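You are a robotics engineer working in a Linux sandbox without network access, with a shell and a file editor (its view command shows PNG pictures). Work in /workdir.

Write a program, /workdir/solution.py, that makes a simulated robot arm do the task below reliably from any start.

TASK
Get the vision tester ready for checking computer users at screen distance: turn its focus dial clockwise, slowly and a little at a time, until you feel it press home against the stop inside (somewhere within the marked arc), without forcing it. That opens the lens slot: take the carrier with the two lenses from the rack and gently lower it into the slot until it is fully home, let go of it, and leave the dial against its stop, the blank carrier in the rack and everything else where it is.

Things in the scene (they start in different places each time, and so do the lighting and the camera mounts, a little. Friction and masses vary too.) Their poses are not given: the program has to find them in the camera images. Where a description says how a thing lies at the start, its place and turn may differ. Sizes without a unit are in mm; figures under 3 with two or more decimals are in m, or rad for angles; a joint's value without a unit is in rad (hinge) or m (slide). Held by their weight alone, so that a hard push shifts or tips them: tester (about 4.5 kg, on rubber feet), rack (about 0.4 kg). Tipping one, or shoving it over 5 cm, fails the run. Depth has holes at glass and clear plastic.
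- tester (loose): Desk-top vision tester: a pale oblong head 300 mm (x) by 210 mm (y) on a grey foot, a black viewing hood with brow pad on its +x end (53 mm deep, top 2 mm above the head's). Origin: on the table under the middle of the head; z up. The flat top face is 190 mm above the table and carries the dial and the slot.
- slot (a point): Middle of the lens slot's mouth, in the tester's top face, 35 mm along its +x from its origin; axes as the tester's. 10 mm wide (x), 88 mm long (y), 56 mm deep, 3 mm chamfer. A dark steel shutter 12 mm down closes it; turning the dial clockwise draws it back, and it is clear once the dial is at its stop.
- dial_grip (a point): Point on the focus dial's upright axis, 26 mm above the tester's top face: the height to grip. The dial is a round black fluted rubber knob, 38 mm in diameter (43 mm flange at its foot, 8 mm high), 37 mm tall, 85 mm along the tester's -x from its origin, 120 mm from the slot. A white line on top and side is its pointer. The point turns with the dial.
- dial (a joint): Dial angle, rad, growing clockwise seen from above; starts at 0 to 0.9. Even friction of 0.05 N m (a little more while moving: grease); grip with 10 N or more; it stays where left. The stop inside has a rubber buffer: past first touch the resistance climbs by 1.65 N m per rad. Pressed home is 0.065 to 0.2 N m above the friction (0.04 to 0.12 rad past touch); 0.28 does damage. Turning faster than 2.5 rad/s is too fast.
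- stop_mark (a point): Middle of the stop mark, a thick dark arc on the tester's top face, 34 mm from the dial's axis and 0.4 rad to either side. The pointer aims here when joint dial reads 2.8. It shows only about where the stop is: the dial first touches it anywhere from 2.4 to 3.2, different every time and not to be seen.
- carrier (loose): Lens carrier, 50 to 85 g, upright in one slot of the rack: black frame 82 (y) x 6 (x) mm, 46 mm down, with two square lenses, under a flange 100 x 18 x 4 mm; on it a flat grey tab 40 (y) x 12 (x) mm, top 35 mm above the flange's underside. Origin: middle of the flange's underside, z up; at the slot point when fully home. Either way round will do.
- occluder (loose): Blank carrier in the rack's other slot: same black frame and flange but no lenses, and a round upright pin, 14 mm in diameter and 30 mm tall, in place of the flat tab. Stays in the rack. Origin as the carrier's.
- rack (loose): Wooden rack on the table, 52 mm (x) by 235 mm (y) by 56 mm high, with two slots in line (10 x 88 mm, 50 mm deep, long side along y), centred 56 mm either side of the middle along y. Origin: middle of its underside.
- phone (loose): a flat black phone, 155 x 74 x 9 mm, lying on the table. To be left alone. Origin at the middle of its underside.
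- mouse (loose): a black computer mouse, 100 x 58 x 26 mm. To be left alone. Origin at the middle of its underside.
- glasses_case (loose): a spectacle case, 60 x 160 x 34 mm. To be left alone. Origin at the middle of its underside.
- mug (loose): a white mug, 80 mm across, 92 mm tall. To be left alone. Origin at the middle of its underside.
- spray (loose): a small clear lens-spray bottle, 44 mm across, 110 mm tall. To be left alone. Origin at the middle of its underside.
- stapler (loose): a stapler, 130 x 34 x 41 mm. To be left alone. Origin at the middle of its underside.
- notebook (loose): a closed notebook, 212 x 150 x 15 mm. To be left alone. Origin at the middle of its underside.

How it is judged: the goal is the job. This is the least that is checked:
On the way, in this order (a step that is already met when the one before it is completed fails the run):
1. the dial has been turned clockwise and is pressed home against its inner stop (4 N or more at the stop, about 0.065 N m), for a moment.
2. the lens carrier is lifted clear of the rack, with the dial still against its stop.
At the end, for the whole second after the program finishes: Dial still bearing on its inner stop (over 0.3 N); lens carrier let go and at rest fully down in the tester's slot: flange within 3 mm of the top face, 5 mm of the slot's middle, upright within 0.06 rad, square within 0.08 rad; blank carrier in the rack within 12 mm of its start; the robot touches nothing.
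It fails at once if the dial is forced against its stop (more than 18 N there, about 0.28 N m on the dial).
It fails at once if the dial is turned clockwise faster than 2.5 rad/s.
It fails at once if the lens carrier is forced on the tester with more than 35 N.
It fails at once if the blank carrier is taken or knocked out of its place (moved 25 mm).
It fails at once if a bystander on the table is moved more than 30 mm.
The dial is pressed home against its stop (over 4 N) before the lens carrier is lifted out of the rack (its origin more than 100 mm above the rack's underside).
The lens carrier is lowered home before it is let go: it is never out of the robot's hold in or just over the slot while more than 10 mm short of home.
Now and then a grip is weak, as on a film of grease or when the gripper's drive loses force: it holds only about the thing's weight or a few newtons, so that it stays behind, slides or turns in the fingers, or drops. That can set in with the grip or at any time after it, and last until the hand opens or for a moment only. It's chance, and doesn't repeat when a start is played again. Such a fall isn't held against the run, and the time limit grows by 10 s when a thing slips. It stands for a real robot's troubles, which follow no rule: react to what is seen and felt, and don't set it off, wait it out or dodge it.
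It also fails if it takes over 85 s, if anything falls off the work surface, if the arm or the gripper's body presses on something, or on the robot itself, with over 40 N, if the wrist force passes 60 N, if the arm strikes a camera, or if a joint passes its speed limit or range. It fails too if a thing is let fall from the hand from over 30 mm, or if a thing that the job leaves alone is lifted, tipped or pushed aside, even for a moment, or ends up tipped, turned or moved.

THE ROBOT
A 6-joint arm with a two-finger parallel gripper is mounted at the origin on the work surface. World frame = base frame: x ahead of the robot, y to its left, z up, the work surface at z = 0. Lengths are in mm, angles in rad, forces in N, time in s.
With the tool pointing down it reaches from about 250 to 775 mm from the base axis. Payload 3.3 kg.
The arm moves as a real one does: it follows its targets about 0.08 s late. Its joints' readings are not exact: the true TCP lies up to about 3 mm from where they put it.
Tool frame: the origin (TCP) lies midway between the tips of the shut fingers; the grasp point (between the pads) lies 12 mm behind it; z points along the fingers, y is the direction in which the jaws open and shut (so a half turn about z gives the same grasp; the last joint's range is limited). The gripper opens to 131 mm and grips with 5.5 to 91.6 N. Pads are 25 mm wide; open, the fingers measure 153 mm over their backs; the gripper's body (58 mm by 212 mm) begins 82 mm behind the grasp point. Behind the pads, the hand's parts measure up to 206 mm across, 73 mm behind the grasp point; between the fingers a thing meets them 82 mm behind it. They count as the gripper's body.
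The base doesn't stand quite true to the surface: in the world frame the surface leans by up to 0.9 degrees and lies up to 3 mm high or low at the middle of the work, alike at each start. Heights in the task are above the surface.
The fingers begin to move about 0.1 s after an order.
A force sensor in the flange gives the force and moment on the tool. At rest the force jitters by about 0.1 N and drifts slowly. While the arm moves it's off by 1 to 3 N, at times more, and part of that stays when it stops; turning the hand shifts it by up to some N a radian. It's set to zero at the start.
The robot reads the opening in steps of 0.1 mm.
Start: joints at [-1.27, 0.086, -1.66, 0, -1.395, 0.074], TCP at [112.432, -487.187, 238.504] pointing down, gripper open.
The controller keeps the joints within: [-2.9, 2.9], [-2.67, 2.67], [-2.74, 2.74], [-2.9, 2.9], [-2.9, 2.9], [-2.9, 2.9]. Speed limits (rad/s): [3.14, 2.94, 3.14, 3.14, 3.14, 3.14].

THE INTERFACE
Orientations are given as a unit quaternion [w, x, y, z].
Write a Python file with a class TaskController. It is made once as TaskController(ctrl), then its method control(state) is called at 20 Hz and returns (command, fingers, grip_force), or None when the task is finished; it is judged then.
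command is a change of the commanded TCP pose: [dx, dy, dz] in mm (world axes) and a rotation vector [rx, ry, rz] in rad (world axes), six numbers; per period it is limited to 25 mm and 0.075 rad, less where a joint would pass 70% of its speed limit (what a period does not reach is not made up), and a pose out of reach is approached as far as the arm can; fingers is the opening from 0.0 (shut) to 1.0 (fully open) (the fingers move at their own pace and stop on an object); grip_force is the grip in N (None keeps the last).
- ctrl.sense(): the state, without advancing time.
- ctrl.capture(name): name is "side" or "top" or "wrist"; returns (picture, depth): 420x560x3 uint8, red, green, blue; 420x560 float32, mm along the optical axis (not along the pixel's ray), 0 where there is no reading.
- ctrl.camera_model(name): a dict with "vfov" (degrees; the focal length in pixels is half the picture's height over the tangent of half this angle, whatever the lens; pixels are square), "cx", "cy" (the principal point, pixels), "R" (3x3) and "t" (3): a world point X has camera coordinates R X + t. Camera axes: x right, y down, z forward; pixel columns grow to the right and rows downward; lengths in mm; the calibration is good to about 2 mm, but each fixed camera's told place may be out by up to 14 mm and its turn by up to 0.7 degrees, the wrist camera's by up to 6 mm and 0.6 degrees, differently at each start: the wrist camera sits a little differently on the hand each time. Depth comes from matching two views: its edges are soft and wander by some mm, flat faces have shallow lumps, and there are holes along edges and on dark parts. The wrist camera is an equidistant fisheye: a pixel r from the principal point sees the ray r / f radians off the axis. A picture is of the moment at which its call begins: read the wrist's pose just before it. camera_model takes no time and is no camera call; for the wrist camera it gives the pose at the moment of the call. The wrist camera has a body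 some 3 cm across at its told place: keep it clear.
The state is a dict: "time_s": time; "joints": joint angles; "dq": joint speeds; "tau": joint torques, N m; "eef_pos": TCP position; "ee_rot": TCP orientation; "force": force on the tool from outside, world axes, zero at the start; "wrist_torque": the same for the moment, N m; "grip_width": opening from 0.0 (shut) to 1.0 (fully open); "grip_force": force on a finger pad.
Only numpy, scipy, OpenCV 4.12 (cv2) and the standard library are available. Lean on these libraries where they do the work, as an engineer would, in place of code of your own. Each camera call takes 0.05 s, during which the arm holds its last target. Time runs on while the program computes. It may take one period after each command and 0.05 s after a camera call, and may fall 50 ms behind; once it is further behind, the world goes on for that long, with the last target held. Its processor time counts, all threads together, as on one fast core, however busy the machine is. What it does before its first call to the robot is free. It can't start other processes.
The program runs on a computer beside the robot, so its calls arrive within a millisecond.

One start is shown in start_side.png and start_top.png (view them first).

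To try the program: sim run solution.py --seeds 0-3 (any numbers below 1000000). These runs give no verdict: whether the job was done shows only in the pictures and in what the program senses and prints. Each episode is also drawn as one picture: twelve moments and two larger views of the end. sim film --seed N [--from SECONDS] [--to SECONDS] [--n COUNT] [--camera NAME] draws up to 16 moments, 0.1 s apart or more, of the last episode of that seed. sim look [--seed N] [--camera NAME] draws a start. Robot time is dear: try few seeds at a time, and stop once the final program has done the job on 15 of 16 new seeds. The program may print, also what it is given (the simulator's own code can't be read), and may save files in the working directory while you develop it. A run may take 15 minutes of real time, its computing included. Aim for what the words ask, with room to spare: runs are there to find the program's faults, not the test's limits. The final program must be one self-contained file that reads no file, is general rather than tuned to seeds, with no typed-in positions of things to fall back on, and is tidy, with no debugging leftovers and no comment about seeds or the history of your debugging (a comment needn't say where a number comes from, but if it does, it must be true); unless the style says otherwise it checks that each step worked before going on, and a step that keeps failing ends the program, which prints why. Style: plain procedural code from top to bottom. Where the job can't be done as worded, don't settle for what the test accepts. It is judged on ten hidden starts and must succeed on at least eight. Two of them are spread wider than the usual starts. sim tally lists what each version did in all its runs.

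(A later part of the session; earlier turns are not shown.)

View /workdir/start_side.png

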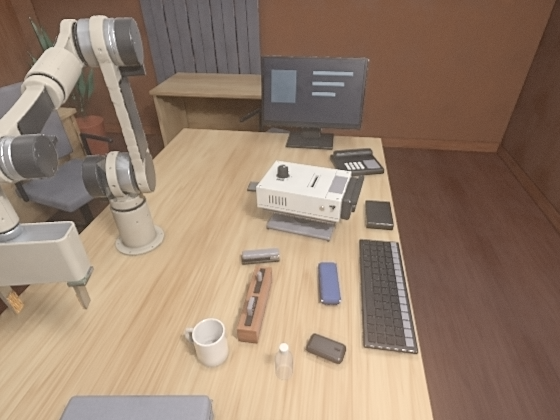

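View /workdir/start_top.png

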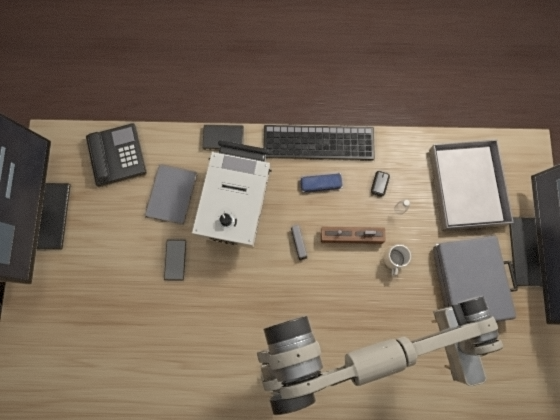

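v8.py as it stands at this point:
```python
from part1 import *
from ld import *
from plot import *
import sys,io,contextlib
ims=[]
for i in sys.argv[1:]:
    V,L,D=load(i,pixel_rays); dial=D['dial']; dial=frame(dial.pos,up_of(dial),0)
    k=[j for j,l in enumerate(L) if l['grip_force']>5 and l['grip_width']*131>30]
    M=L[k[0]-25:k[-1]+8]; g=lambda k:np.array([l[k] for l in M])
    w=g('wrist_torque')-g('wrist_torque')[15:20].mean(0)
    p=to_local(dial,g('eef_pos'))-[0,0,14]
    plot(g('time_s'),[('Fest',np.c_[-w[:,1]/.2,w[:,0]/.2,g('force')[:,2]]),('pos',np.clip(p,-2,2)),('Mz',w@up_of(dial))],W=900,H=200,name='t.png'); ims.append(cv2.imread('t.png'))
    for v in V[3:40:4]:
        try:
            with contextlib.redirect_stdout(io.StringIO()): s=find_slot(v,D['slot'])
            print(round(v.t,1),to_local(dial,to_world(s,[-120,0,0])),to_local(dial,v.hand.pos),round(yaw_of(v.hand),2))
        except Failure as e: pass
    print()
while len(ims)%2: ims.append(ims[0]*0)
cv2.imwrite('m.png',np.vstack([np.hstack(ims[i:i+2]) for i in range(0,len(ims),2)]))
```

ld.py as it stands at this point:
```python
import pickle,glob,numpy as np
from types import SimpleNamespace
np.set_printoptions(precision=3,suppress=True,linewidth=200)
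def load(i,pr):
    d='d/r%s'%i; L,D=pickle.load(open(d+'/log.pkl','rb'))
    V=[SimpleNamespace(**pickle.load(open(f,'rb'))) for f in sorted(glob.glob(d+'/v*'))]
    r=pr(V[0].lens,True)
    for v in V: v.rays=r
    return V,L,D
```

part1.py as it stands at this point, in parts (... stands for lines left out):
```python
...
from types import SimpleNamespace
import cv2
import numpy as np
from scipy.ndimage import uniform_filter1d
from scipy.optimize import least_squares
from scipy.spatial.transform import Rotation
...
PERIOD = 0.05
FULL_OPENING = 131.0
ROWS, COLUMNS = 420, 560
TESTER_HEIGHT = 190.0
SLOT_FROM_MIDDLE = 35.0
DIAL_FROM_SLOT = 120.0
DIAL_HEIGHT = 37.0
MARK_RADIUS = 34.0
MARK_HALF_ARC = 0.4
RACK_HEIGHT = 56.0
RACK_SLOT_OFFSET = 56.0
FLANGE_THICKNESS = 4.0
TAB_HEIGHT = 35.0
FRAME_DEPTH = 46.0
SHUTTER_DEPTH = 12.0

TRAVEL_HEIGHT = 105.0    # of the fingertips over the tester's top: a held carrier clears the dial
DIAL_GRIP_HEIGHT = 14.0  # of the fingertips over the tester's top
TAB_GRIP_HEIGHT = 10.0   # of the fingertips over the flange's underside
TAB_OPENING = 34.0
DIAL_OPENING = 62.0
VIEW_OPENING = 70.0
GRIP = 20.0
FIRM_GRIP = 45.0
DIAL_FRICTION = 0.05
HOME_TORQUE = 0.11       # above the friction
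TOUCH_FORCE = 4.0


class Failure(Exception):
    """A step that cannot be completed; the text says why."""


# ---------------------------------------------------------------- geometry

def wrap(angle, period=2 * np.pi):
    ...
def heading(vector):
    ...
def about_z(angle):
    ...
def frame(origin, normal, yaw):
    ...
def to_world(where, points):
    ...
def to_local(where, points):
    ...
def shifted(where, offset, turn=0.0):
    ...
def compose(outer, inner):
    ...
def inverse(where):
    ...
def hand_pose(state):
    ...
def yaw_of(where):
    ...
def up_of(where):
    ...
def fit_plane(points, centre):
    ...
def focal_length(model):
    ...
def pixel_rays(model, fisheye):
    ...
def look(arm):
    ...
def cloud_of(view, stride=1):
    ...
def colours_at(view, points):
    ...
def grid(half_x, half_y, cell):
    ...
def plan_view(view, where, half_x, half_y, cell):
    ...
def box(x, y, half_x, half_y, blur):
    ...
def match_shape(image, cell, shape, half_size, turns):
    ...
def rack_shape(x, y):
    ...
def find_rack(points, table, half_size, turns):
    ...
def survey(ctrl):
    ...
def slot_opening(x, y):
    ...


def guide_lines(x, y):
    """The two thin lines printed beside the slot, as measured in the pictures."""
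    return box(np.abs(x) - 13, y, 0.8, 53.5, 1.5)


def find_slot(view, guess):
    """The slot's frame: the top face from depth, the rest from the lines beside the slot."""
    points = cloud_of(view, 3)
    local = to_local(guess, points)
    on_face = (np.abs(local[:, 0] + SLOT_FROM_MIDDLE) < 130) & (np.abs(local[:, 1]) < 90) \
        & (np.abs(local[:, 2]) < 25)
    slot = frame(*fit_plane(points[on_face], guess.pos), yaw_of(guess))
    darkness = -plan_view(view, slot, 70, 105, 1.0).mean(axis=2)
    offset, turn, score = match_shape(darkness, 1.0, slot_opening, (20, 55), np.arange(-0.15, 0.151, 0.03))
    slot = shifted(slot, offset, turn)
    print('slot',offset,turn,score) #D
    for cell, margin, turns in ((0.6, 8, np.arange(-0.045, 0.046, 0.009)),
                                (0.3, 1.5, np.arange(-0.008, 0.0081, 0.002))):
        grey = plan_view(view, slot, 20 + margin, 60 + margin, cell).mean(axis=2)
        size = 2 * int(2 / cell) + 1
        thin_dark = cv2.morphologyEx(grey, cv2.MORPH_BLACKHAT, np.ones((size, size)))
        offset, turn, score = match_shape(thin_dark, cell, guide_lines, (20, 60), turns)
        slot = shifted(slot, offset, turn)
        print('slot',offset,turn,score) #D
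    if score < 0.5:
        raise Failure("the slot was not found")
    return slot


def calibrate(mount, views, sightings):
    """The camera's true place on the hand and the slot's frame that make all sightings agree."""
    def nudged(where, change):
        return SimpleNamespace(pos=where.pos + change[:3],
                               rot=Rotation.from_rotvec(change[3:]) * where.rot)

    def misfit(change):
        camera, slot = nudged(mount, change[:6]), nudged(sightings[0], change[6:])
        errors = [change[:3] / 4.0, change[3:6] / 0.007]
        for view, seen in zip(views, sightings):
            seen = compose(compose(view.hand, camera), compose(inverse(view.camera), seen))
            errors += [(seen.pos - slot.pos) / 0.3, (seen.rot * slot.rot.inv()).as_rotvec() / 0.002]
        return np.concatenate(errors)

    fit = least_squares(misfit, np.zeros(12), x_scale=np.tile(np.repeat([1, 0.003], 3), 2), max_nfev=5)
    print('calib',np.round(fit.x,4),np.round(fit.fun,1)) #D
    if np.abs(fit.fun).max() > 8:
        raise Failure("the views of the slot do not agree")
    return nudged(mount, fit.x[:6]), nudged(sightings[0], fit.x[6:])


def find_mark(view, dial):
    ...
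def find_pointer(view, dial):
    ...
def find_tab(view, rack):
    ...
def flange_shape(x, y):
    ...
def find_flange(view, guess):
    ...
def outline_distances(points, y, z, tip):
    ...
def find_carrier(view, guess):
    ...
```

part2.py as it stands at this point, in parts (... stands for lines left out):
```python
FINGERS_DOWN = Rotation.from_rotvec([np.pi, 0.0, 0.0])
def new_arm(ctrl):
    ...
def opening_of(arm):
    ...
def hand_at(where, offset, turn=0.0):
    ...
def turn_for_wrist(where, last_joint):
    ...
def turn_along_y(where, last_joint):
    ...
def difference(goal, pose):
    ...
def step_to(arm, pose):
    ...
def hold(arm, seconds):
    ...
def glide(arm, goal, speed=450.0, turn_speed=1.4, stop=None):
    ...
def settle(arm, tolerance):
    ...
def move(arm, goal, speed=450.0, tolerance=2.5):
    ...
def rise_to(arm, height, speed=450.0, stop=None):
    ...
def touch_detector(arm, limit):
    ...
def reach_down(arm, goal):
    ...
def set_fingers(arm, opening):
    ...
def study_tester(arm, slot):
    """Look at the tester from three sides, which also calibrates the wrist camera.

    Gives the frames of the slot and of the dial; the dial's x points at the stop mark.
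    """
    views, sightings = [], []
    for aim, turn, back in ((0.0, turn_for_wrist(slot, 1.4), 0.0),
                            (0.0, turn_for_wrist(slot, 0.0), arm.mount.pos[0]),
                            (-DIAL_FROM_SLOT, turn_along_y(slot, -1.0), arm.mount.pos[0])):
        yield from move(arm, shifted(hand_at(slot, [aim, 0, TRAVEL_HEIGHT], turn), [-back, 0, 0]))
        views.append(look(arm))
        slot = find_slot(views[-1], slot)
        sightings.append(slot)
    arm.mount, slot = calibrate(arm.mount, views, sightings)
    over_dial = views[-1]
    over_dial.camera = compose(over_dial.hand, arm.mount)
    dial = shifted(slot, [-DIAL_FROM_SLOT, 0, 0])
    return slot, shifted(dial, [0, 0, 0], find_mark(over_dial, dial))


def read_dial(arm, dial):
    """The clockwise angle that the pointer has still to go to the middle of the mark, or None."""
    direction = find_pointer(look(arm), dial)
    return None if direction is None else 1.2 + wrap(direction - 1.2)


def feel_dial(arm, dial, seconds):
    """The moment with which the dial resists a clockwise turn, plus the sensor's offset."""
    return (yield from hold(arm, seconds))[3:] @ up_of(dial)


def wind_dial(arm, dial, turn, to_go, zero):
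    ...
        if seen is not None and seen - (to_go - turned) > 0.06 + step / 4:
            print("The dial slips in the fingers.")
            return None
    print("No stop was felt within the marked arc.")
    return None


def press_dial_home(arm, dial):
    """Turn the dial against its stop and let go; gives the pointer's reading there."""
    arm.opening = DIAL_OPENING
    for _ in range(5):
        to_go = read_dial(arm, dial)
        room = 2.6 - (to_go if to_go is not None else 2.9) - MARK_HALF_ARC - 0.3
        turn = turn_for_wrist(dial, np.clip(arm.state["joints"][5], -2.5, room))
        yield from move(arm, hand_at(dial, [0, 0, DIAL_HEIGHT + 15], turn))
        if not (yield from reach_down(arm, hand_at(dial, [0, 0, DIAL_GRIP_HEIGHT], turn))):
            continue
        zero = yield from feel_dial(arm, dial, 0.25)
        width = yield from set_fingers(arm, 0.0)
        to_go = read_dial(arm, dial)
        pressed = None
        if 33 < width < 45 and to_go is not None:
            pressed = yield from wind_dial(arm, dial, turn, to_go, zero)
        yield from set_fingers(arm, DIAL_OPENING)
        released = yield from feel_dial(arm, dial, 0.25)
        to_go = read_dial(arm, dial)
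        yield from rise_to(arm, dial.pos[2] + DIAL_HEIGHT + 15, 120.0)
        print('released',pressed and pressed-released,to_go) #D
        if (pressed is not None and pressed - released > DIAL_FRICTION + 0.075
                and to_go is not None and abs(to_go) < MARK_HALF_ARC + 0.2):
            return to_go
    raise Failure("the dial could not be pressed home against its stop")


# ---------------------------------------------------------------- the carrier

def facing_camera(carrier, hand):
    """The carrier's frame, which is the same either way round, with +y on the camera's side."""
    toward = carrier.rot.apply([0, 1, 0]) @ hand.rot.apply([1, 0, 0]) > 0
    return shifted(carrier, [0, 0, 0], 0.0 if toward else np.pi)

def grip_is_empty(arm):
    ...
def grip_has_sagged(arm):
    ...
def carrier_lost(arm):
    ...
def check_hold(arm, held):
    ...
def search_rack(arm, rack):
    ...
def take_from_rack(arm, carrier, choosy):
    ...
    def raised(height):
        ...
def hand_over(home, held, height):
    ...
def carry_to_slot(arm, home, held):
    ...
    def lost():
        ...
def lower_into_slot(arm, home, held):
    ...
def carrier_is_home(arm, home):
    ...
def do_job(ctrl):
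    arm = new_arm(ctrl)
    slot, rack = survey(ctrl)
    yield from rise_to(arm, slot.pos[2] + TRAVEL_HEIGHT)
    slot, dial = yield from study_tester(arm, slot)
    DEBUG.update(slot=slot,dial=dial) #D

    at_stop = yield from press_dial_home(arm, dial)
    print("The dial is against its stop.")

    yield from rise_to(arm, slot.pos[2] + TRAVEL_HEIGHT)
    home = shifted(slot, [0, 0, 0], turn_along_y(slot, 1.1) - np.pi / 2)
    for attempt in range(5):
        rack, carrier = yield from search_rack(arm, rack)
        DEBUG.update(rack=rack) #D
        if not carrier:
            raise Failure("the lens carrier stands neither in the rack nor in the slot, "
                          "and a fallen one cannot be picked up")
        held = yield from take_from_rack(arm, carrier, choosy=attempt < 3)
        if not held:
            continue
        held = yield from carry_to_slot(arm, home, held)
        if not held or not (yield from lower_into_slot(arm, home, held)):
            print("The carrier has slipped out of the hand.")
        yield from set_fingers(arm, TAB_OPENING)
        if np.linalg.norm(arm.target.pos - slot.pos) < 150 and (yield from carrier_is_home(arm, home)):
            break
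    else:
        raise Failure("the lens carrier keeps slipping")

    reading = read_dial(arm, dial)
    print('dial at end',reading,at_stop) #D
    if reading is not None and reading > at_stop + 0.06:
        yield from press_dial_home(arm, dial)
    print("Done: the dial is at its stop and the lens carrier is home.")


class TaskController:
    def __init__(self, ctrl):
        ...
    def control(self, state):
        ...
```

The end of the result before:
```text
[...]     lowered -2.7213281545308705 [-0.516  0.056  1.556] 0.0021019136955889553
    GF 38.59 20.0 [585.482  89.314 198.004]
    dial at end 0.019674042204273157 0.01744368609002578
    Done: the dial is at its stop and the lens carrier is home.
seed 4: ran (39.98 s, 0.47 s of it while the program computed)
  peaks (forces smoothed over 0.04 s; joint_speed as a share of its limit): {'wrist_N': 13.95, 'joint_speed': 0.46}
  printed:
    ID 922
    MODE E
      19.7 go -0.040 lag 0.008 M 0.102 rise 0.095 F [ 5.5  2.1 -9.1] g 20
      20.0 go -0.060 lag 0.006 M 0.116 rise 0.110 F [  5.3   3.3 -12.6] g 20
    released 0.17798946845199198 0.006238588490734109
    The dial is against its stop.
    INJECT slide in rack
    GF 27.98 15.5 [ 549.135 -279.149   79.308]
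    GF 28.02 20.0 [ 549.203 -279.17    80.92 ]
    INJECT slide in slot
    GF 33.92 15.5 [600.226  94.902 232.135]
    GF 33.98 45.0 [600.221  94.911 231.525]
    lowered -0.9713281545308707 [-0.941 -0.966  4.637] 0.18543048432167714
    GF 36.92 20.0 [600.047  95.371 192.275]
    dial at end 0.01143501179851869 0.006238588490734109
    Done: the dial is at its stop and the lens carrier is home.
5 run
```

```bash
cd /workdir; python3 v8.py 5925 6937 3286 922 | head -12; python3 - <<'E'
from part1 import *
from ld import *
V,L,D=load(5925,pixel_rays)
for l in L[170:420:20]:
    print(round(l['time_s'],1),l['eef_pos']-l['target'],(hand_pose(l).rot*Rotation.from_quat(l['trot']).inv()).as_rotvec()*1000,l['force'],l['tau'])
for v in V[-14:]:
    try: print(v.t,to_local(D['slot'],find_slot(v,D['slot']).pos))
    except Exception as e: pass
E
```

View /workdir/m.png

```text
7.0 [-0.215 -0.058 -0.264] [-23.152 -81.578 105.987] 1.35
11.1 [-0.358 -0.701 -0.202] [-0.031 -0.414 14.284] 0.85
13.3 [-0.032 -1.08  -0.188] [ 0.244 -1.291 14.323] 0.05
15.1 [ 0.045 -1.199 -0.099] [ 0.191 -1.87  14.498] -0.36
16.4 [ 0.272 -1.557 -0.092] [ 0.157 -2.135 14.619] -0.52
17.9 [ 0.251 -1.655 -0.084] [-0.004 -2.292 14.665] -0.68
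19.2 [-0.3   -2.29   0.078] [-0.648 -2.982 14.959] -0.84
20.6 [-0.93  -3.728  1.197] [-1.198 -4.373 16.093] -1.0
21.9 [-1.23  -5.169  2.332] [-1.42  -5.702 17.42 ] -1.13

7.3 [ 0.076  0.116 -0.036] [ 13.969 -77.356 105.399] 1.79
11.4 [-0.139 -0.753 -0.354] [ 0.142 -0.294 14.137] 1.31
8.8 [-0.302  0.091  0.391] [0.672 0.256 0.693] [-1.552  0.883 -0.2  ] [ -7.47  -15.073  14.168   0.395   1.824   0.177]
9.8 [-0.114 -0.036  0.094] [ 1.891  0.515 54.592] [-7.525 -1.758  6.4  ] [ -6.81  -18.546  14.138  -0.21    1.919   0.571]
10.9 [ 0.09  -0.133 -0.   ] [ 1.729  0.102 53.449] [ 0.007 -2.06   3.869] [ -4.583 -24.619  12.566  -0.894   1.896   0.583]
12.1 [ 0.093 -0.136  0.02 ] [ 0.639 -0.558 53.872] [ 1.728 -1.858  0.891] [ -4.851 -33.044  11.288  -0.787   1.681   0.586]
13.2 [-0.006 -0.197  0.037] [ 0.326 -0.785 53.871] [ 4.274 -1.697 -0.885] [ -5.088 -38.496  12.099  -0.602   1.329   0.582]
14.2 [-0.012 -0.138  0.024] [-0.067 -0.781 38.74 ] [ 3.604 -0.915 -5.171] [ -5.484 -41.089  13.56   -0.562   0.816   0.522]
15.4 [-0.003 -0.031  0.008] [ 0.01  -0.856 16.692] [  3.69    1.796 -12.972] [ -6.9   -45.278  17.235  -0.954  -1.134   0.418]
16.6 [-0.046 -0.052  0.03 ] [-0.122 -0.575  0.433] [  3.872   3.882 -17.777] [ -7.968 -49.357  22.946  -1.945  -3.748   0.396]
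17.8 [-0.016 -0.007  0.013] [-0.175 -0.376  8.752] [  4.619   3.351 -22.388] [ -8.125 -50.576  22.637  -2.063  -3.781   0.473]
18.9 [-0.218 -0.134  0.044] [-0.546  0.525 16.514] [  3.932   1.794 -28.024] [ -7.502 -53.046  22.957  -2.431  -3.237   0.415]
20.1 [ 0.175 -0.293  0.385] [-0.707 -0.949  0.301] [  4.777   0.248 -30.621] [ -6.153 -53.641  24.492  -2.783  -3.162   0.402]
21.2 [-0.245 -0.284  0.018] [-1.2    0.364  8.889] [  3.703   1.284 -29.731] [ -7.005 -55.462  28.526  -2.481  -2.929   0.495]
22.4 [ 0.008 -0.345  0.467] [-0.988 -0.261 -0.108] [  4.835   0.115 -30.115] [ -6.372 -53.247  29.496  -2.235  -3.361   0.496]
slot [-5. -6.  0.] -0.06 0.3999883532524109
slot [3. 3. 0.] 0.04500000000000001 0.47352081537246704
slot [ 0.  -0.6  0. ] 0.008 0.490647554397583
slot [-3.  0.  0.] 0.0 0.8038864731788635
slot [ 0.  -2.4  0. ] 0.018000000000000002 0.9012503027915955
slot [ 0.  -0.3  0. ] -0.004 0.9098523855209351
42.0583 [-2.998 -2.699  0.384]
slot [3. 9. 0.] -0.06 0.4739294648170471
slot [-4.8 -7.8  0. ] 0.04500000000000001 0.3641619086265564
slot [-0.3 -1.5  0. ] 0.008 0.44343671202659607
slot [2. 4. 0.] -0.09 0.4744861125946045
slot [-2.4 -7.8  0. ] 0.04500000000000001 0.22007548809051514
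slot [-0.3 -1.5  0. ] 0.008 0.2673344016075134
slot [ 2. -6.  0.] -0.12 0.488638311624527
slot [-1.8 -7.8  0. ] 0.04500000000000001 0.17521917819976807
slot [-0.3 -1.5  0. ] 0.008 0.19542886316776276
slot [4. 1. 0.] -0.09 0.48446905612945557
slot [-4.2 -7.8  0. ] 0.04500000000000001 0.23187009990215302
slot [-0.6 -1.5  0. ] 0.008 0.26428261399269104
slot [ 2. -6.  0.] -0.09 0.4834197163581848
slot [-2.4 -7.8  0. ] 0.04500000000000001 0.2306613326072693
slot [-0.6 -1.5  0. ] 0.008 0.26390305161476135
slot [3. 2. 0.] -0.09 0.4808339476585388
slot [-3.  -7.8  0. ] 0.04500000000000001 0.271587073802948
slot [-0.6 -1.5  0. ] 0.008 0.2970404028892517
slot [-9. -8.  0.] 0.15 0.5064290761947632
slot [ 2.4 -7.8  0. ] -0.045 0.20888124406337738
slot [ 0.  -1.5  0. ] 0.002 0.20597781240940094
slot [  2. -10.   0.] -0.09 0.5865265727043152
slot [-4.2 -7.8  0. ] 0.04500000000000001 0.27469906210899353
slot [ 0.  -1.5  0. ] 0.008 0.3365165591239929
slot [  2. -10.   0.] -0.09 0.586200475692749
slot [-4.2 -7.8  0. ] 0.04500000000000001 0.2742306888103485
slot [ 0.  -1.5  0. ] 0.008 0.33677926659584045
```

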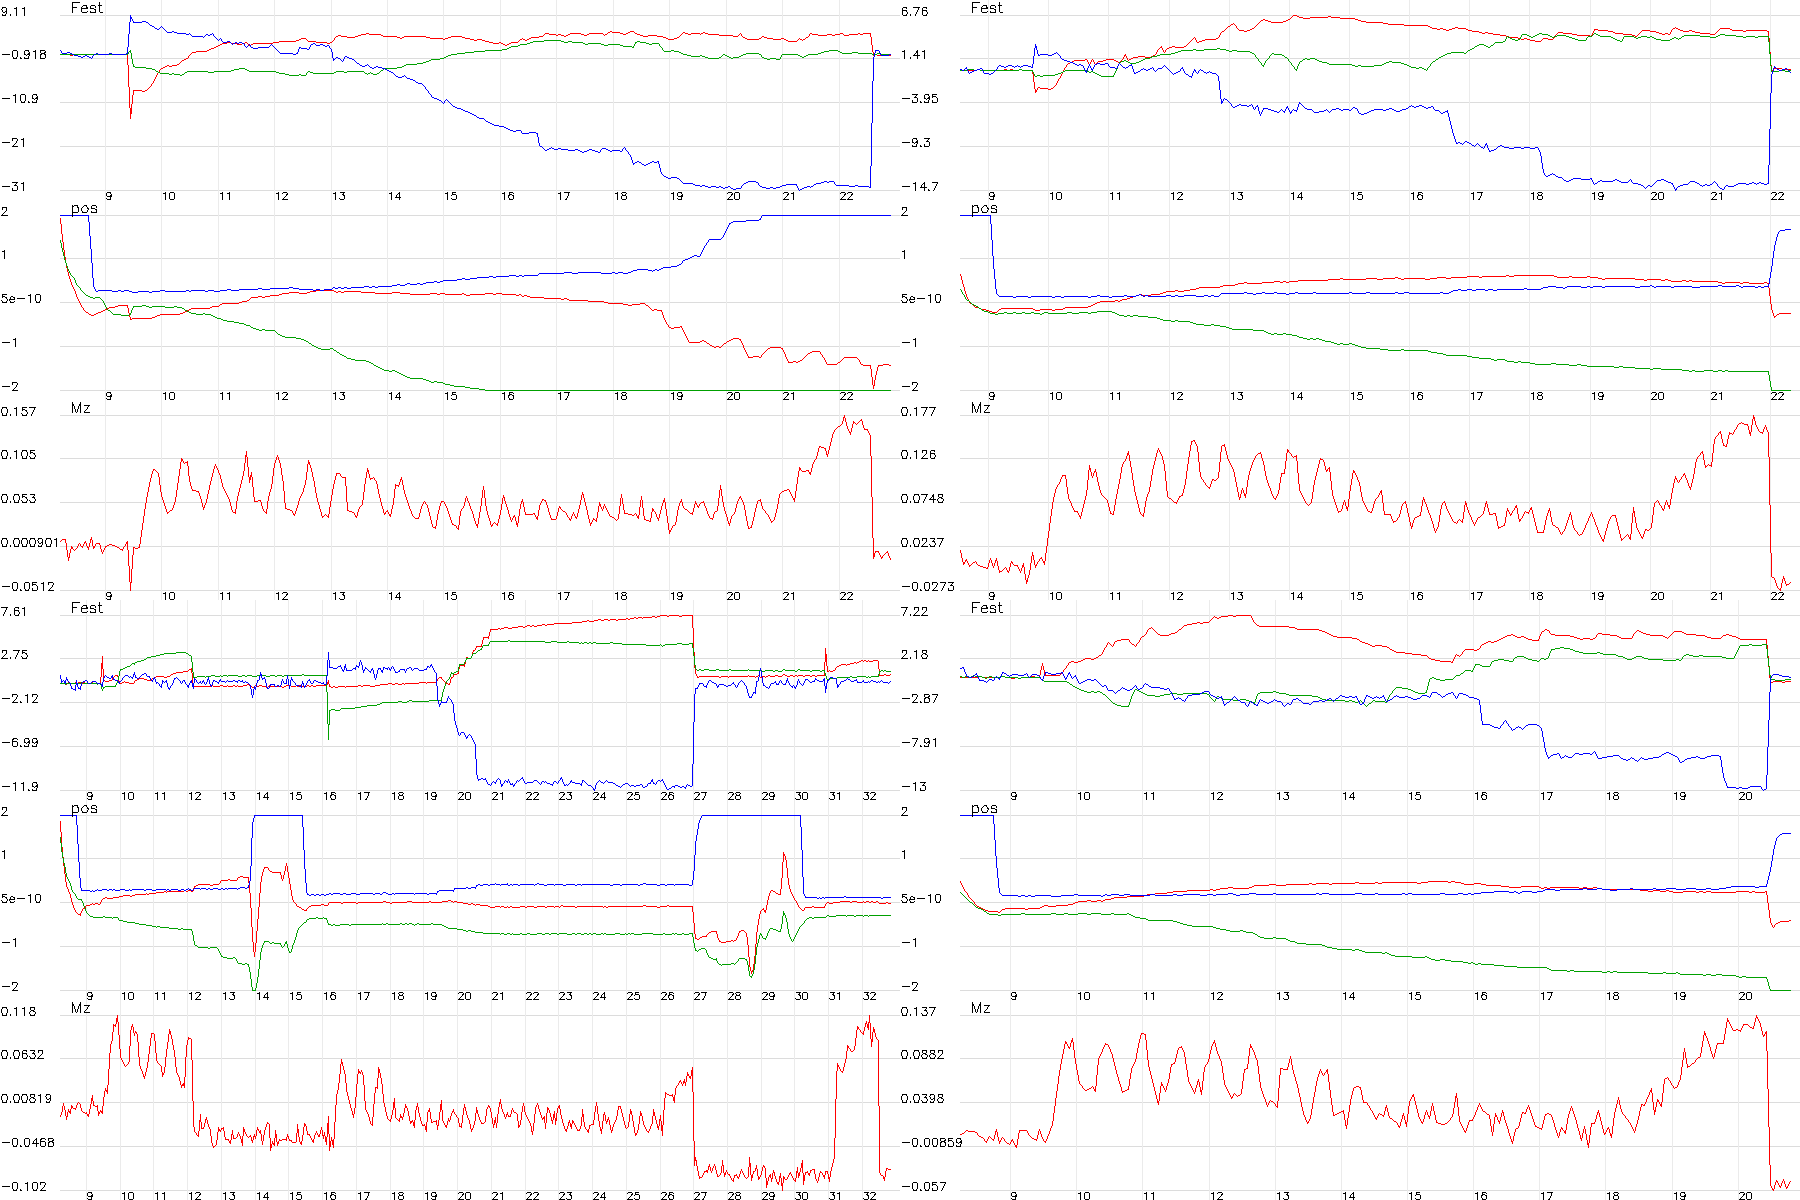

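```bash
cd /workdir; python3 - <<'E'
s=open('part1.py').read()
a=s.index('def find_slot(');b=s.index('def calibrate')
s=s[:a]+'''def find_slot(view, guess, rough=False):
    """The slot's frame, or None: the top face from depth, the rest from the lines beside the slot.

    A rough guess is first corrected by the dark shutter in the slot's opening.
    """
    points = cloud_of(view, 3)
    local = to_local(guess, points) + [SLOT_FROM_MIDDLE, 0, 0]
    on_face = np.all(np.abs(local) < [130, 90, 25], axis=1)
    slot = frame(*fit_plane(points[on_face], guess.pos), yaw_of(guess))
    if rough:
        darkness = -plan_view(view, slot, 70, 105, 1.0).mean(axis=2)
        offset, turn, _ = match_shape(darkness, 1.0, slot_opening, (20, 55), np.arange(-0.15, 0.151, 0.03))
        slot = shifted(slot, offset, turn)
    for cell, margin, turns in ((0.6, 8, np.arange(-0.045, 0.046, 0.009)),
                                (0.3, 1.5, np.arange(-0.008, 0.0081, 0.002))):
        grey = plan_view(view, slot, 20 + margin, 60 + margin, cell).mean(axis=2)
        size = 2 * int(2 / cell) + 1
        thin_dark = cv2.morphologyEx(grey, cv2.MORPH_BLACKHAT, np.ones((size, size)))
        offset, turn, score = match_shape(thin_dark, cell, guide_lines, (20, 60), turns)
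        slot = shifted(slot, offset, turn)
    print('sight',to_local(guess,slot.pos),round(yaw_of(slot)-yaw_of(guess),3),round(score,2)) #D
    return slot if score > (0.5 if rough else 0.7) else None


'''+s[b:]
s=s.replace("TOUCH_FORCE = 4.0\n","TOUCH_FORCE = 4.0\nDIAL_LOAD_LIMIT = 11.0   # push or pull on the knob at which the fingers are seated afresh\nSENSOR_TO_PADS = 0.2     # m, as the sensor's moments and forces show it\n")
open('part1.py','w').write(s)

s=open('part2.py').read()
s=s.replace('''        slot = find_slot(views[-1], slot)
''','''        slot = find_slot(views[-1], slot, rough=True)
        if not slot:
            raise Failure("the slot was not found")
''')
a=s.index('def feel_dial(');b=s.index('# ---------------------------------------------------------------- the carrier')
s=s[:a]+'''def twist(reading, dial):
    """The part of a force sensor reading that resists a clockwise turn of the dial."""
    return reading[3:] @ up_of(dial)


def wind_dial(arm, dial, to_go, zero):
    """Turn the gripped dial in small steps, feeling and looking after each.

    Gives the sensor's reading once it is pressed home, or None if it slips in the fingers. The
    sensor's zero wanders as the hand turns, so the rise is taken against readings a little way back.
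    """
    rise, history = 0.0, []
    while to_go > -MARK_HALF_ARC - 0.3:
        step = np.clip(to_go - MARK_HALF_ARC - 0.12, 0.04, 0.2) if rise < 0.03 else 0.02
        to_go -= step
        yield from glide(arm, shifted(arm.target, [0, 0, 0], step), turn_speed=0.4 + 2.5 * step)
        seen = read_dial(arm, dial)
        yield from hold(arm, PERIOD)
        felt = (yield from hold(arm, 0.1)) - zero
        free = [moment for where, moment in history if 0.15 < where - to_go < 0.38]
        rise = twist(felt, dial) - (np.median(free) if free else DIAL_FRICTION)
        history.append((to_go, twist(felt, dial)))
        load = np.hypot(felt[2], np.linalg.norm(felt[3:5]) / SENSOR_TO_PADS)
        print('  %.1f go %.3f lag %s M %.3f rise %.3f load %.1f Fz %.1f g %.0f'%(arm.state['time_s'],to_go,None if seen is None else round(seen-to_go,3),twist(felt,dial),rise,load,felt[2],arm.state['grip_force'])) #D
        if rise > HOME_TORQUE:
            return (yield from hold(arm, 0.3))
        if seen is not None and seen - to_go > 0.06 + step / 4:
            print("The dial slips in the fingers; letting go to grip again.")
            return None
        if load > DIAL_LOAD_LIMIT and rise < 0.03:
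            print('reseat') #D
            yield from set_fingers(arm, 46.0)
            yield from set_fingers(arm, 0.0)
    print("No stop was felt within the marked arc.")
    return None


def over_dial(arm, dial):
    """The hand's pose just over the dial, turned to leave the last joint room for the whole stroke."""
    to_go = read_dial(arm, dial)
    turn = turn_for_wrist(dial, 1.8 - (3.0 if to_go is None else to_go))
    return hand_at(dial, [0, 0, DIAL_HEIGHT + 15], turn)


def press_dial_home(arm, slot, dial):
    """Turn the dial against its stop and let go; gives the pointer's reading there."""
    arm.opening = DIAL_OPENING
    for _ in range(5):
        yield from move(arm, over_dial(arm, dial))
        # The arm's errors change from place to place, so the axis is best measured from here.
        near = find_slot(look(arm), slot)
        if near:
            slot, dial = near, compose(near, compose(inverse(slot), dial))
        turn = yaw_of(arm.target) - yaw_of(dial)
        if not (yield from reach_down(arm, hand_at(dial, [0, 0, DIAL_GRIP_HEIGHT], turn))):
            continue
        zero = yield from hold(arm, 0.25)
        width = yield from set_fingers(arm, 0.0)
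        to_go = read_dial(arm, dial)
        pressed = None
        if 33 < width < 45 and to_go is not None:
            pressed = yield from wind_dial(arm, dial, to_go, zero)
        yield from set_fingers(arm, DIAL_OPENING)
        released = yield from hold(arm, 0.25)
        to_go = read_dial(arm, dial)
        yield from rise_to(arm, dial.pos[2] + DIAL_HEIGHT + 15, 120.0)
        print('released',pressed is not None and twist(pressed-released,dial),to_go) #D
        # What the moment falls by on letting go is free of the sensor's wander.
        if (pressed is not None and twist(pressed - released, dial) > DIAL_FRICTION + 0.08
                and to_go is not None and abs(to_go) < MARK_HALF_ARC + 0.2):
            return to_go
    raise Failure("the dial could not be pressed home against its stop")


'''+s[b:]
s=s.replace("    over_dial = views[-1]\n    over_dial.camera = compose(over_dial.hand, arm.mount)\n","    views[-1].camera = compose(views[-1].hand, arm.mount)\n").replace("find_mark(over_dial, dial)","find_mark(views[-1], dial)")
s=s.replace("press_dial_home(arm, dial)","press_dial_home(arm, slot, dial)")
s=s.replace('''    yield from rise_to(arm, slot.pos[2] + TRAVEL_HEIGHT)
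    home = shifted(slot, [0, 0, 0], turn_along_y(slot, 1.1) - np.pi / 2)
''','''    turn = turn_along_y(slot, 1.1)
    yield from move(arm, hand_at(slot, [0, 0, TRAVEL_HEIGHT], turn))
    slot = find_slot(look(arm), slot) or slot
    home = shifted(slot, [0, 0, 0], turn - np.pi / 2)

''')
open('part2.py','w').write(s)
E
cat > show.sh <<'E'
grep -v -E '^    (slot|rack|tab|flange|calib|mark)|drawn|printed' o.txt | awk -v K=${1:-2} '/ go .* lag /{b[n++]=$0;next}{if(n){for(i=(n>K?n-K:0);i<n;i++)print b[i];n=0};print}' | awk '/    carrier/{ if ($0 ~ /carrier \[ ?-?[01]\.[0-9]* +-?[01]\./) next} {print}'
E
cat part1.py part2.py wrap.py > dev.py; sim run dev.py --seeds 2-5 > o.txt; bash show.sh 1; grep -o 'load [0-9.]*' o.txt | cut -c6- | tr '\n' ' '
```

```text
seed 2: ran (44.38 s, 0.47 s of it while the program computed)
  peaks (forces smoothed over 0.04 s; joint_speed as a share of its limit): {'wrist_N': 8.86, 'joint_speed': 0.44}
    ID 5925
    sight [-19.622  -3.382 -15.239] -0.013 0.97
    sight [ 1.707 -8.101 -0.506] -0.0 0.96
    sight [ 6.499 -1.1    0.092] 0.0 0.95
    sight [-0.297 -0.901 -0.28 ] 0.0 0.96
      22.7 go -0.320 lag 0.008 M 0.151 rise 0.110 load 9.0 Fz 0.7 g 20
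    released 0.13710107481067035 -0.2715053486019443
    The dial is against its stop.
    sight [-0.304 -0.599  0.373] 0.0 0.96
    lowered -1.2213281545308707 [-1.207 -0.652  6.042] 0.0994809968659669
    dial at end -0.2761770129417589 -0.2715053486019443
    Done: the dial is at its stop and the lens carrier is home.
seed 3: ran (42.3 s, 0.55 s of it while the program computed)
  peaks (forces smoothed over 0.04 s; joint_speed as a share of its limit): {'wrist_N': 7.04, 'joint_speed': 0.48}
    ID 151
    sight [-2.445 13.657 -8.7  ] -0.011 0.91
    sight [-0.597 -1.209 -0.833] 0.0 0.93
    sight [ 1.507 -0.607 -0.571] 0.0 0.94
    sight [-0.595 -0.603 -0.557] 0.0 0.95
      22.2 go -0.054 lag 0.009 M 0.168 rise 0.118 load 8.7 Fz -3.2 g 20
    released 0.1723049163545832 0.023500517214310568
    The dial is against its stop.
    sight [-0.002 -0.299  0.205] 0.0 0.96
    lowered -1.2213281545308707 [-0.504 -0.592  4.21 ] -0.17793562328039092
    dial at end 0.019308686499410532 0.023500517214310568
    Done: the dial is at its stop and the lens carrier is home.
seed 4: ran (40.99 s, 0.34 s of it while the program computed)
  peaks (forces smoothed over 0.04 s; joint_speed as a share of its limit): {'wrist_N': 7.81, 'joint_speed': 0.52}
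    ID 922
    sight [7.684 1.901 2.458] 0.007 0.97
    sight [ 0.606  0.294 -0.697] 0.0 0.97
    sight [ 0.106  0.342 -0.549] 0.001 0.96
    sight [ 0.005 -0.901 -0.488] 0.0 0.97
      20.2 go -0.060 lag 0.006 M 0.136 rise 0.132 load 8.4 Fz -1.1 g 20
    released 0.1902683474297827 0.015150939087916981
    The dial is against its stop.
    sight [-0.003 -0.299  0.351] 0.0 0.97
    GF 37.64 20.6 [599.918  95.467 190.373]
    carrier [ 0.282  2.076 -0.008] [0.379 0.15  0.314]
    lowered -2.7213281545308705 [-0.677  0.385  2.298] -0.09039932049085846
    dial at end 0.007591431492449452 0.015150939087916981
    Done: the dial is at its stop and the lens carrier is home.
seed 5: ran (26.62 s, 0.62 s of it while the program computed)
  peaks (forces smoothed over 0.04 s; joint_speed as a share of its limit): {'wrist_N': 13.96, 'joint_speed': 0.44}
    ID 6433
    sight [-4.914 -4.274 10.403] -0.009 0.92
    sight [ 4.305  3.198 -0.497] 0.0 0.95
    sight [-1.196  3.499 -0.335] 0.0 0.96
    sight [-0.599  5.1   -0.15 ] 0.0 0.93
    released False None
    sight [-0.3   -4.5   -0.013] -0.004 0.69
    released False None
    sight [ 0.001 -4.5   -0.051] -0.004 0.69
    released False None
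    sight [ 0.303 -4.503 -0.071] -0.001 0.7
    released False None
    sight [ 0.3   -4.5   -0.039] -0.006 0.69
    released False None
    Stopped: the dial could not be pressed home against its stop
4 run
2.4 4.0 5.0 4.4 4.1 4.3 5.0 6.3 7.3 7.6 7.9 8.2 8.5 8.8 9.2 9.4 9.8 10.2 9.3 9.6 10.0 9.2 9.5 9.8 9.1 9.4 9.7 9.7 8.9 9.0 9.0 1.7 1.2 1.3 1.2 1.7 1.7 1.8 1.9 1.5 1.8 3.3 5.6 7.1 7.7 7.8 7.9 8.1 8.1 8.1 8.2 8.1 8.2 8.5 8.5 8.4 8.5 8.5 8.7 1.4 2.4 3.2 5.9 6.5 6.9 7.3 7.6 7.8 7.8 7.9 7.9 8.0 8.0 8.1 8.1 8.2 8.2 8.2 8.3 8.0 8.2 8.2 8.3 8.4
```

```bash
cd /workdir; grep calib o.txt; cat > v13.py <<'E'
from part1 import *
from ld import *
V,L,D=load(6433,pixel_rays)
top=[v.picture[...,::-1] for v in (V[2],V[4],V[5])]
pl=[cv2.resize(plan_view(v,D['slot'],35,70,.25).astype(np.uint8)[...,::-1],(560,281)) for v in (V[2],V[4],V[9])]
cv2.imwrite('m.png',np.vstack([np.hstack(top),np.hstack(pl)]))
for v in V[:10]: print(v.t); find_slot(v,D['slot'])
E
python3 v13.py
```

View /workdir/m.png

```text
    calib [ 5.374 -1.893  0.095  0.003  0.001 -0.002  4.776 -4.235 -0.642  0.001 -0.004  0.002] [ 1.3 -0.5  0.   0.4  0.2 -0.3 -0.1  0.1  1.2 -0.3  0.3  0.   0.1 -0.  -0.3 -0.2 -0.2 -0.  -0.1 -0.1 -0.9  0.5 -0.1  0. ]
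    calib [-0.1   -2.006 -0.175 -0.006  0.004  0.001  0.59  -0.887 -0.418 -0.005  0.005 -0.001] [-0.  -0.5 -0.  -0.9  0.6  0.2  0.1 -0.3  0.9 -0.1 -0.  -0.  -0.4  0.2 -0.7  0.  -0.1  0.   0.3  0.1 -0.2  0.1  0.1  0. ]
    calib [-1.413 -1.525 -0.008 -0.004  0.004 -0.001  0.327  0.434 -0.563 -0.005  0.002  0.001] [-0.4 -0.4 -0.  -0.5  0.6 -0.1 -0.1 -0.2  0.9 -0.1  0.2 -0.2  0.   0.4 -0.3 -0.1 -0.  -0.2  0.1 -0.2 -0.6  0.2 -0.1  0.3]
    calib [-3.287 -3.206  0.195 -0.002  0.001 -0.002  0.783  3.991 -0.573 -0.001  0.001  0.002] [-0.8 -0.8  0.  -0.2  0.1 -0.3 -0.3 -0.2  1.1 -0.2  0.1 -0.   0.2  0.6 -0.3 -0.2 -0.1  0.   0.1 -0.4 -0.8  0.4 -0.1  0. ]
3.6333
sight [-0.306 -3.898  0.578] -0.002 0.92
5.4667
sight [ 3.899 -0.9    0.092] -0.002 0.95
6.9917
sight [ 2.702  2.699 -0.247] -0.002 0.96
7.0917
sight [ 0.002 -0.001 -0.234] 0.0 0.96
8.0417
sight [-0.599  5.1   -0.15 ] 0.0 0.93
9.7917
sight [-0.601  0.3    0.066] 0.0 0.81
10.5917
sight [-0.601  0.6    0.096] 0.0 0.78
11.1417
sight [-0.599  0.6   -0.149] 0.0 0.89
11.6917
sight [-0.898  0.6   -0.159] -0.004 0.69
13.5333
sight [-0.3   -0.003  0.033] 0.001 0.56
```

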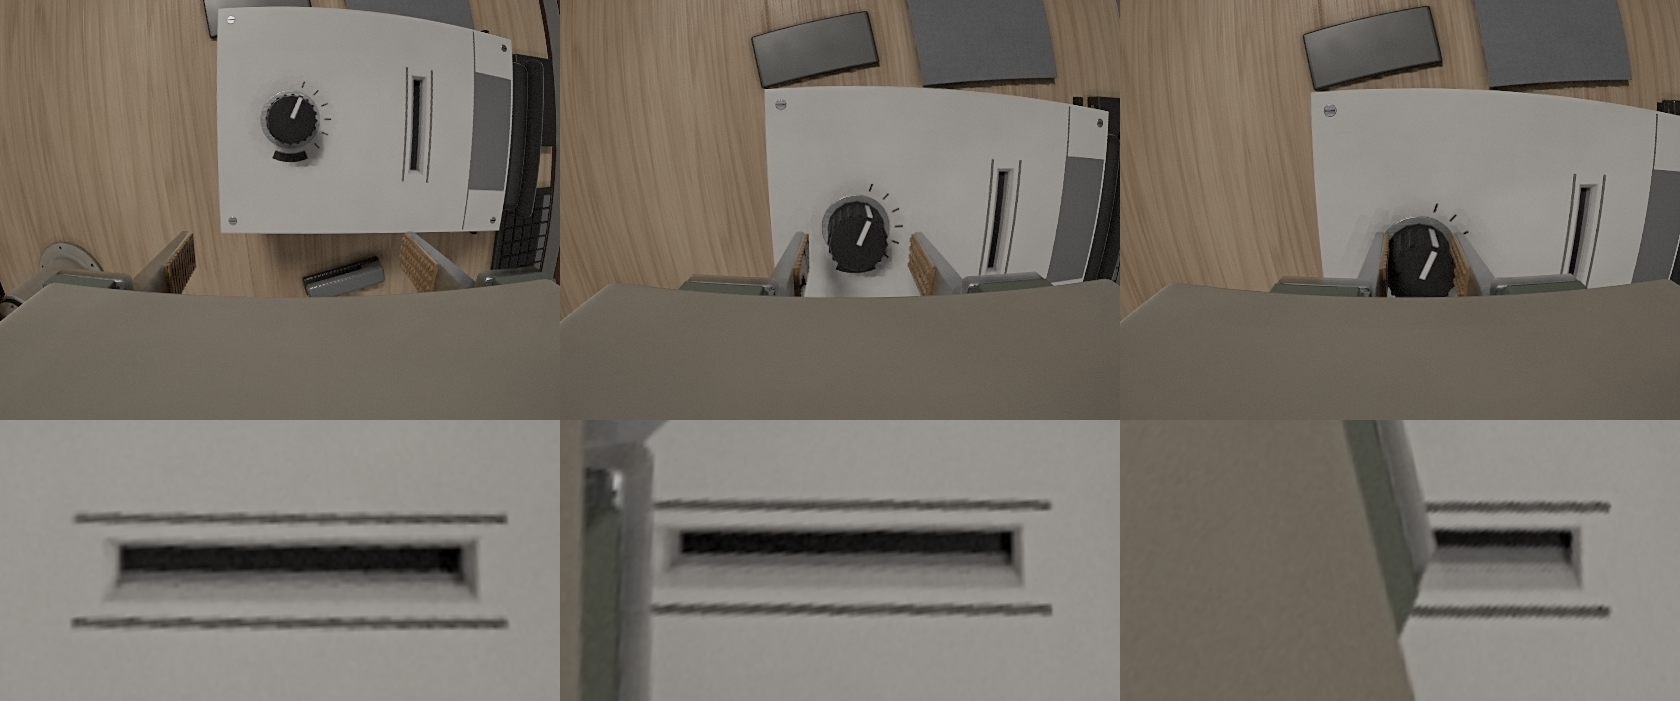

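```bash
cd /workdir; grep -c 'lag None' o.txt o_5_10.txt; python3 - <<'E'
s=open('part1.py').read()
s=s.replace('''    return slot if score > (0.5 if rough else 0.7) else None
''','''    # With an end of the lines hidden, the match could slide along them.
    local = to_local(slot, points)
    in_sight = all(np.linalg.norm(local - [x, y, 0], axis=1).min() < 4 for x in (-13, 13) for y in (-58, 58))
    return slot if in_sight and score > 0.55 else None
''')
open('part1.py','w').write(s)
s=open('part2.py').read()
s=s.replace('''    dial = shifted(slot, [-DIAL_FROM_SLOT, 0, 0])
    return slot, shifted(dial, [0, 0, 0], find_mark(views[-1], dial))
''','''    mark = find_mark(views[-1], shifted(slot, [-DIAL_FROM_SLOT, 0, 0]))

    # The arm's errors change from place to place, so the dial's axis is best measured from over it.
    yield from move(arm, hand_at(slot, [-DIAL_FROM_SLOT, 0, DIAL_HOVER_HEIGHT]))
    slot = find_slot(look(arm), slot) or slot
    return slot, shifted(slot, [-DIAL_FROM_SLOT, 0, 0], mark)
''')
a=s.index('def over_dial(');b=s.index('        if not (yield from reach_down(arm, hand_at(dial')
s=s[:a]+'''def press_dial_home(arm, dial):
    """Turn the dial against its stop and let go; gives the pointer's reading there."""
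    arm.opening = DIAL_OPENING
    for _ in range(5):
        to_go = read_dial(arm, dial)
        turn = turn_for_wrist(dial, 1.8 - (3.0 if to_go is None else to_go))  # room for the whole stroke
        yield from move(arm, hand_at(dial, [0, 0, DIAL_HOVER_HEIGHT], turn))
'''+s[b:]
s=s.replace("press_dial_home(arm, slot, dial)","press_dial_home(arm, dial)")
s=s.replace('''        to_go = read_dial(arm, dial)
        yield from rise_to(arm, dial.pos[2] + DIAL_HEIGHT + 15, 120.0)
''','''        yield from move(arm, hand_at(dial, [0, 0, DIAL_HOVER_HEIGHT], yaw_of(arm.target) - yaw_of(dial)))
        to_go = read_dial(arm, dial)
''')
s=s.replace('''        to_go = read_dial(arm, dial)
        pressed = None
''','''        to_go = read_dial(arm, dial) or to_go
        pressed = None
''')
s=s.replace("move(arm, hand_at(dial, [0, 0, DIAL_HOVER_HEIGHT], yaw_of(arm.target) - yaw_of(dial)))","move(arm, shifted(arm.target, [0, 0, DIAL_GRIP_HEIGHT - DIAL_HOVER_HEIGHT]), 120.0)")
open('part2.py','w').write(s)
s=open('part1.py').read()
s=s.replace("DIAL_GRIP_HEIGHT = 14.0  # of the fingertips over the tester's top\n","DIAL_HOVER_HEIGHT = 52.0\nDIAL_GRIP_HEIGHT = 14.0\n")
s=s.replace("HOME_TORQUE = 0.11  ","HOME_TORQUE = 0.115 ")
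open('part1.py','w').write(s)
E
cat > v14.py <<'E'
from part1 import *
from ld import *
import io,contextlib
n=0
for d in sorted(glob.glob('d/r[0-9]*')):
    V,L,D=load(d[3:],pixel_rays)
    with contextlib.redirect_stdout(io.StringIO()): r=[find_slot(v,D['slot'],True) is not None for v in V[:3]]+[find_slot(V[4],D['slot']) is not None]
    b=[int(np.argmax((v.depth[:,280]>0)&(v.depth[:,280]<110))) for v in V[:1]]
    print(d,r,b)
E
python3 v14.py
```

```text
o.txt:0
o_5_10.txt:0
d/r1032 [True, True, True, False] [319]
d/r151 [True, True, True, True] [317]
d/r168 [True, True, True, False] [321]
d/r2161 [True, True, True, False] [323]
d/r2923 [True, True, True, False] [323]
d/r314 [True, True, True, False] [317]
d/r3286 [True, True, True, False] [325]
d/r3527 [True, True, True, False] [318]
d/r358 [True, True, True, False] [331]
d/r3799 [True, True, True, False] [320]
d/r383 [True, True, True, False] [327]
d/r4028 [True, True, True, False] [320]
d/r4437 [True, True, True, False] [321]
d/r4552 [True, True, True, False] [311]
d/r4998 [True, True, True, False] [317]
d/r5327 [True, True, True, False] [318]
d/r5925 [True, True, True, True] [325]
d/r6123 [True, True, True, False] [315]
d/r6433 [True, True, True, False] [298]
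d/r6937 [True, True, True, False] [322]
d/r922 [True, True, True, True] [303]
```

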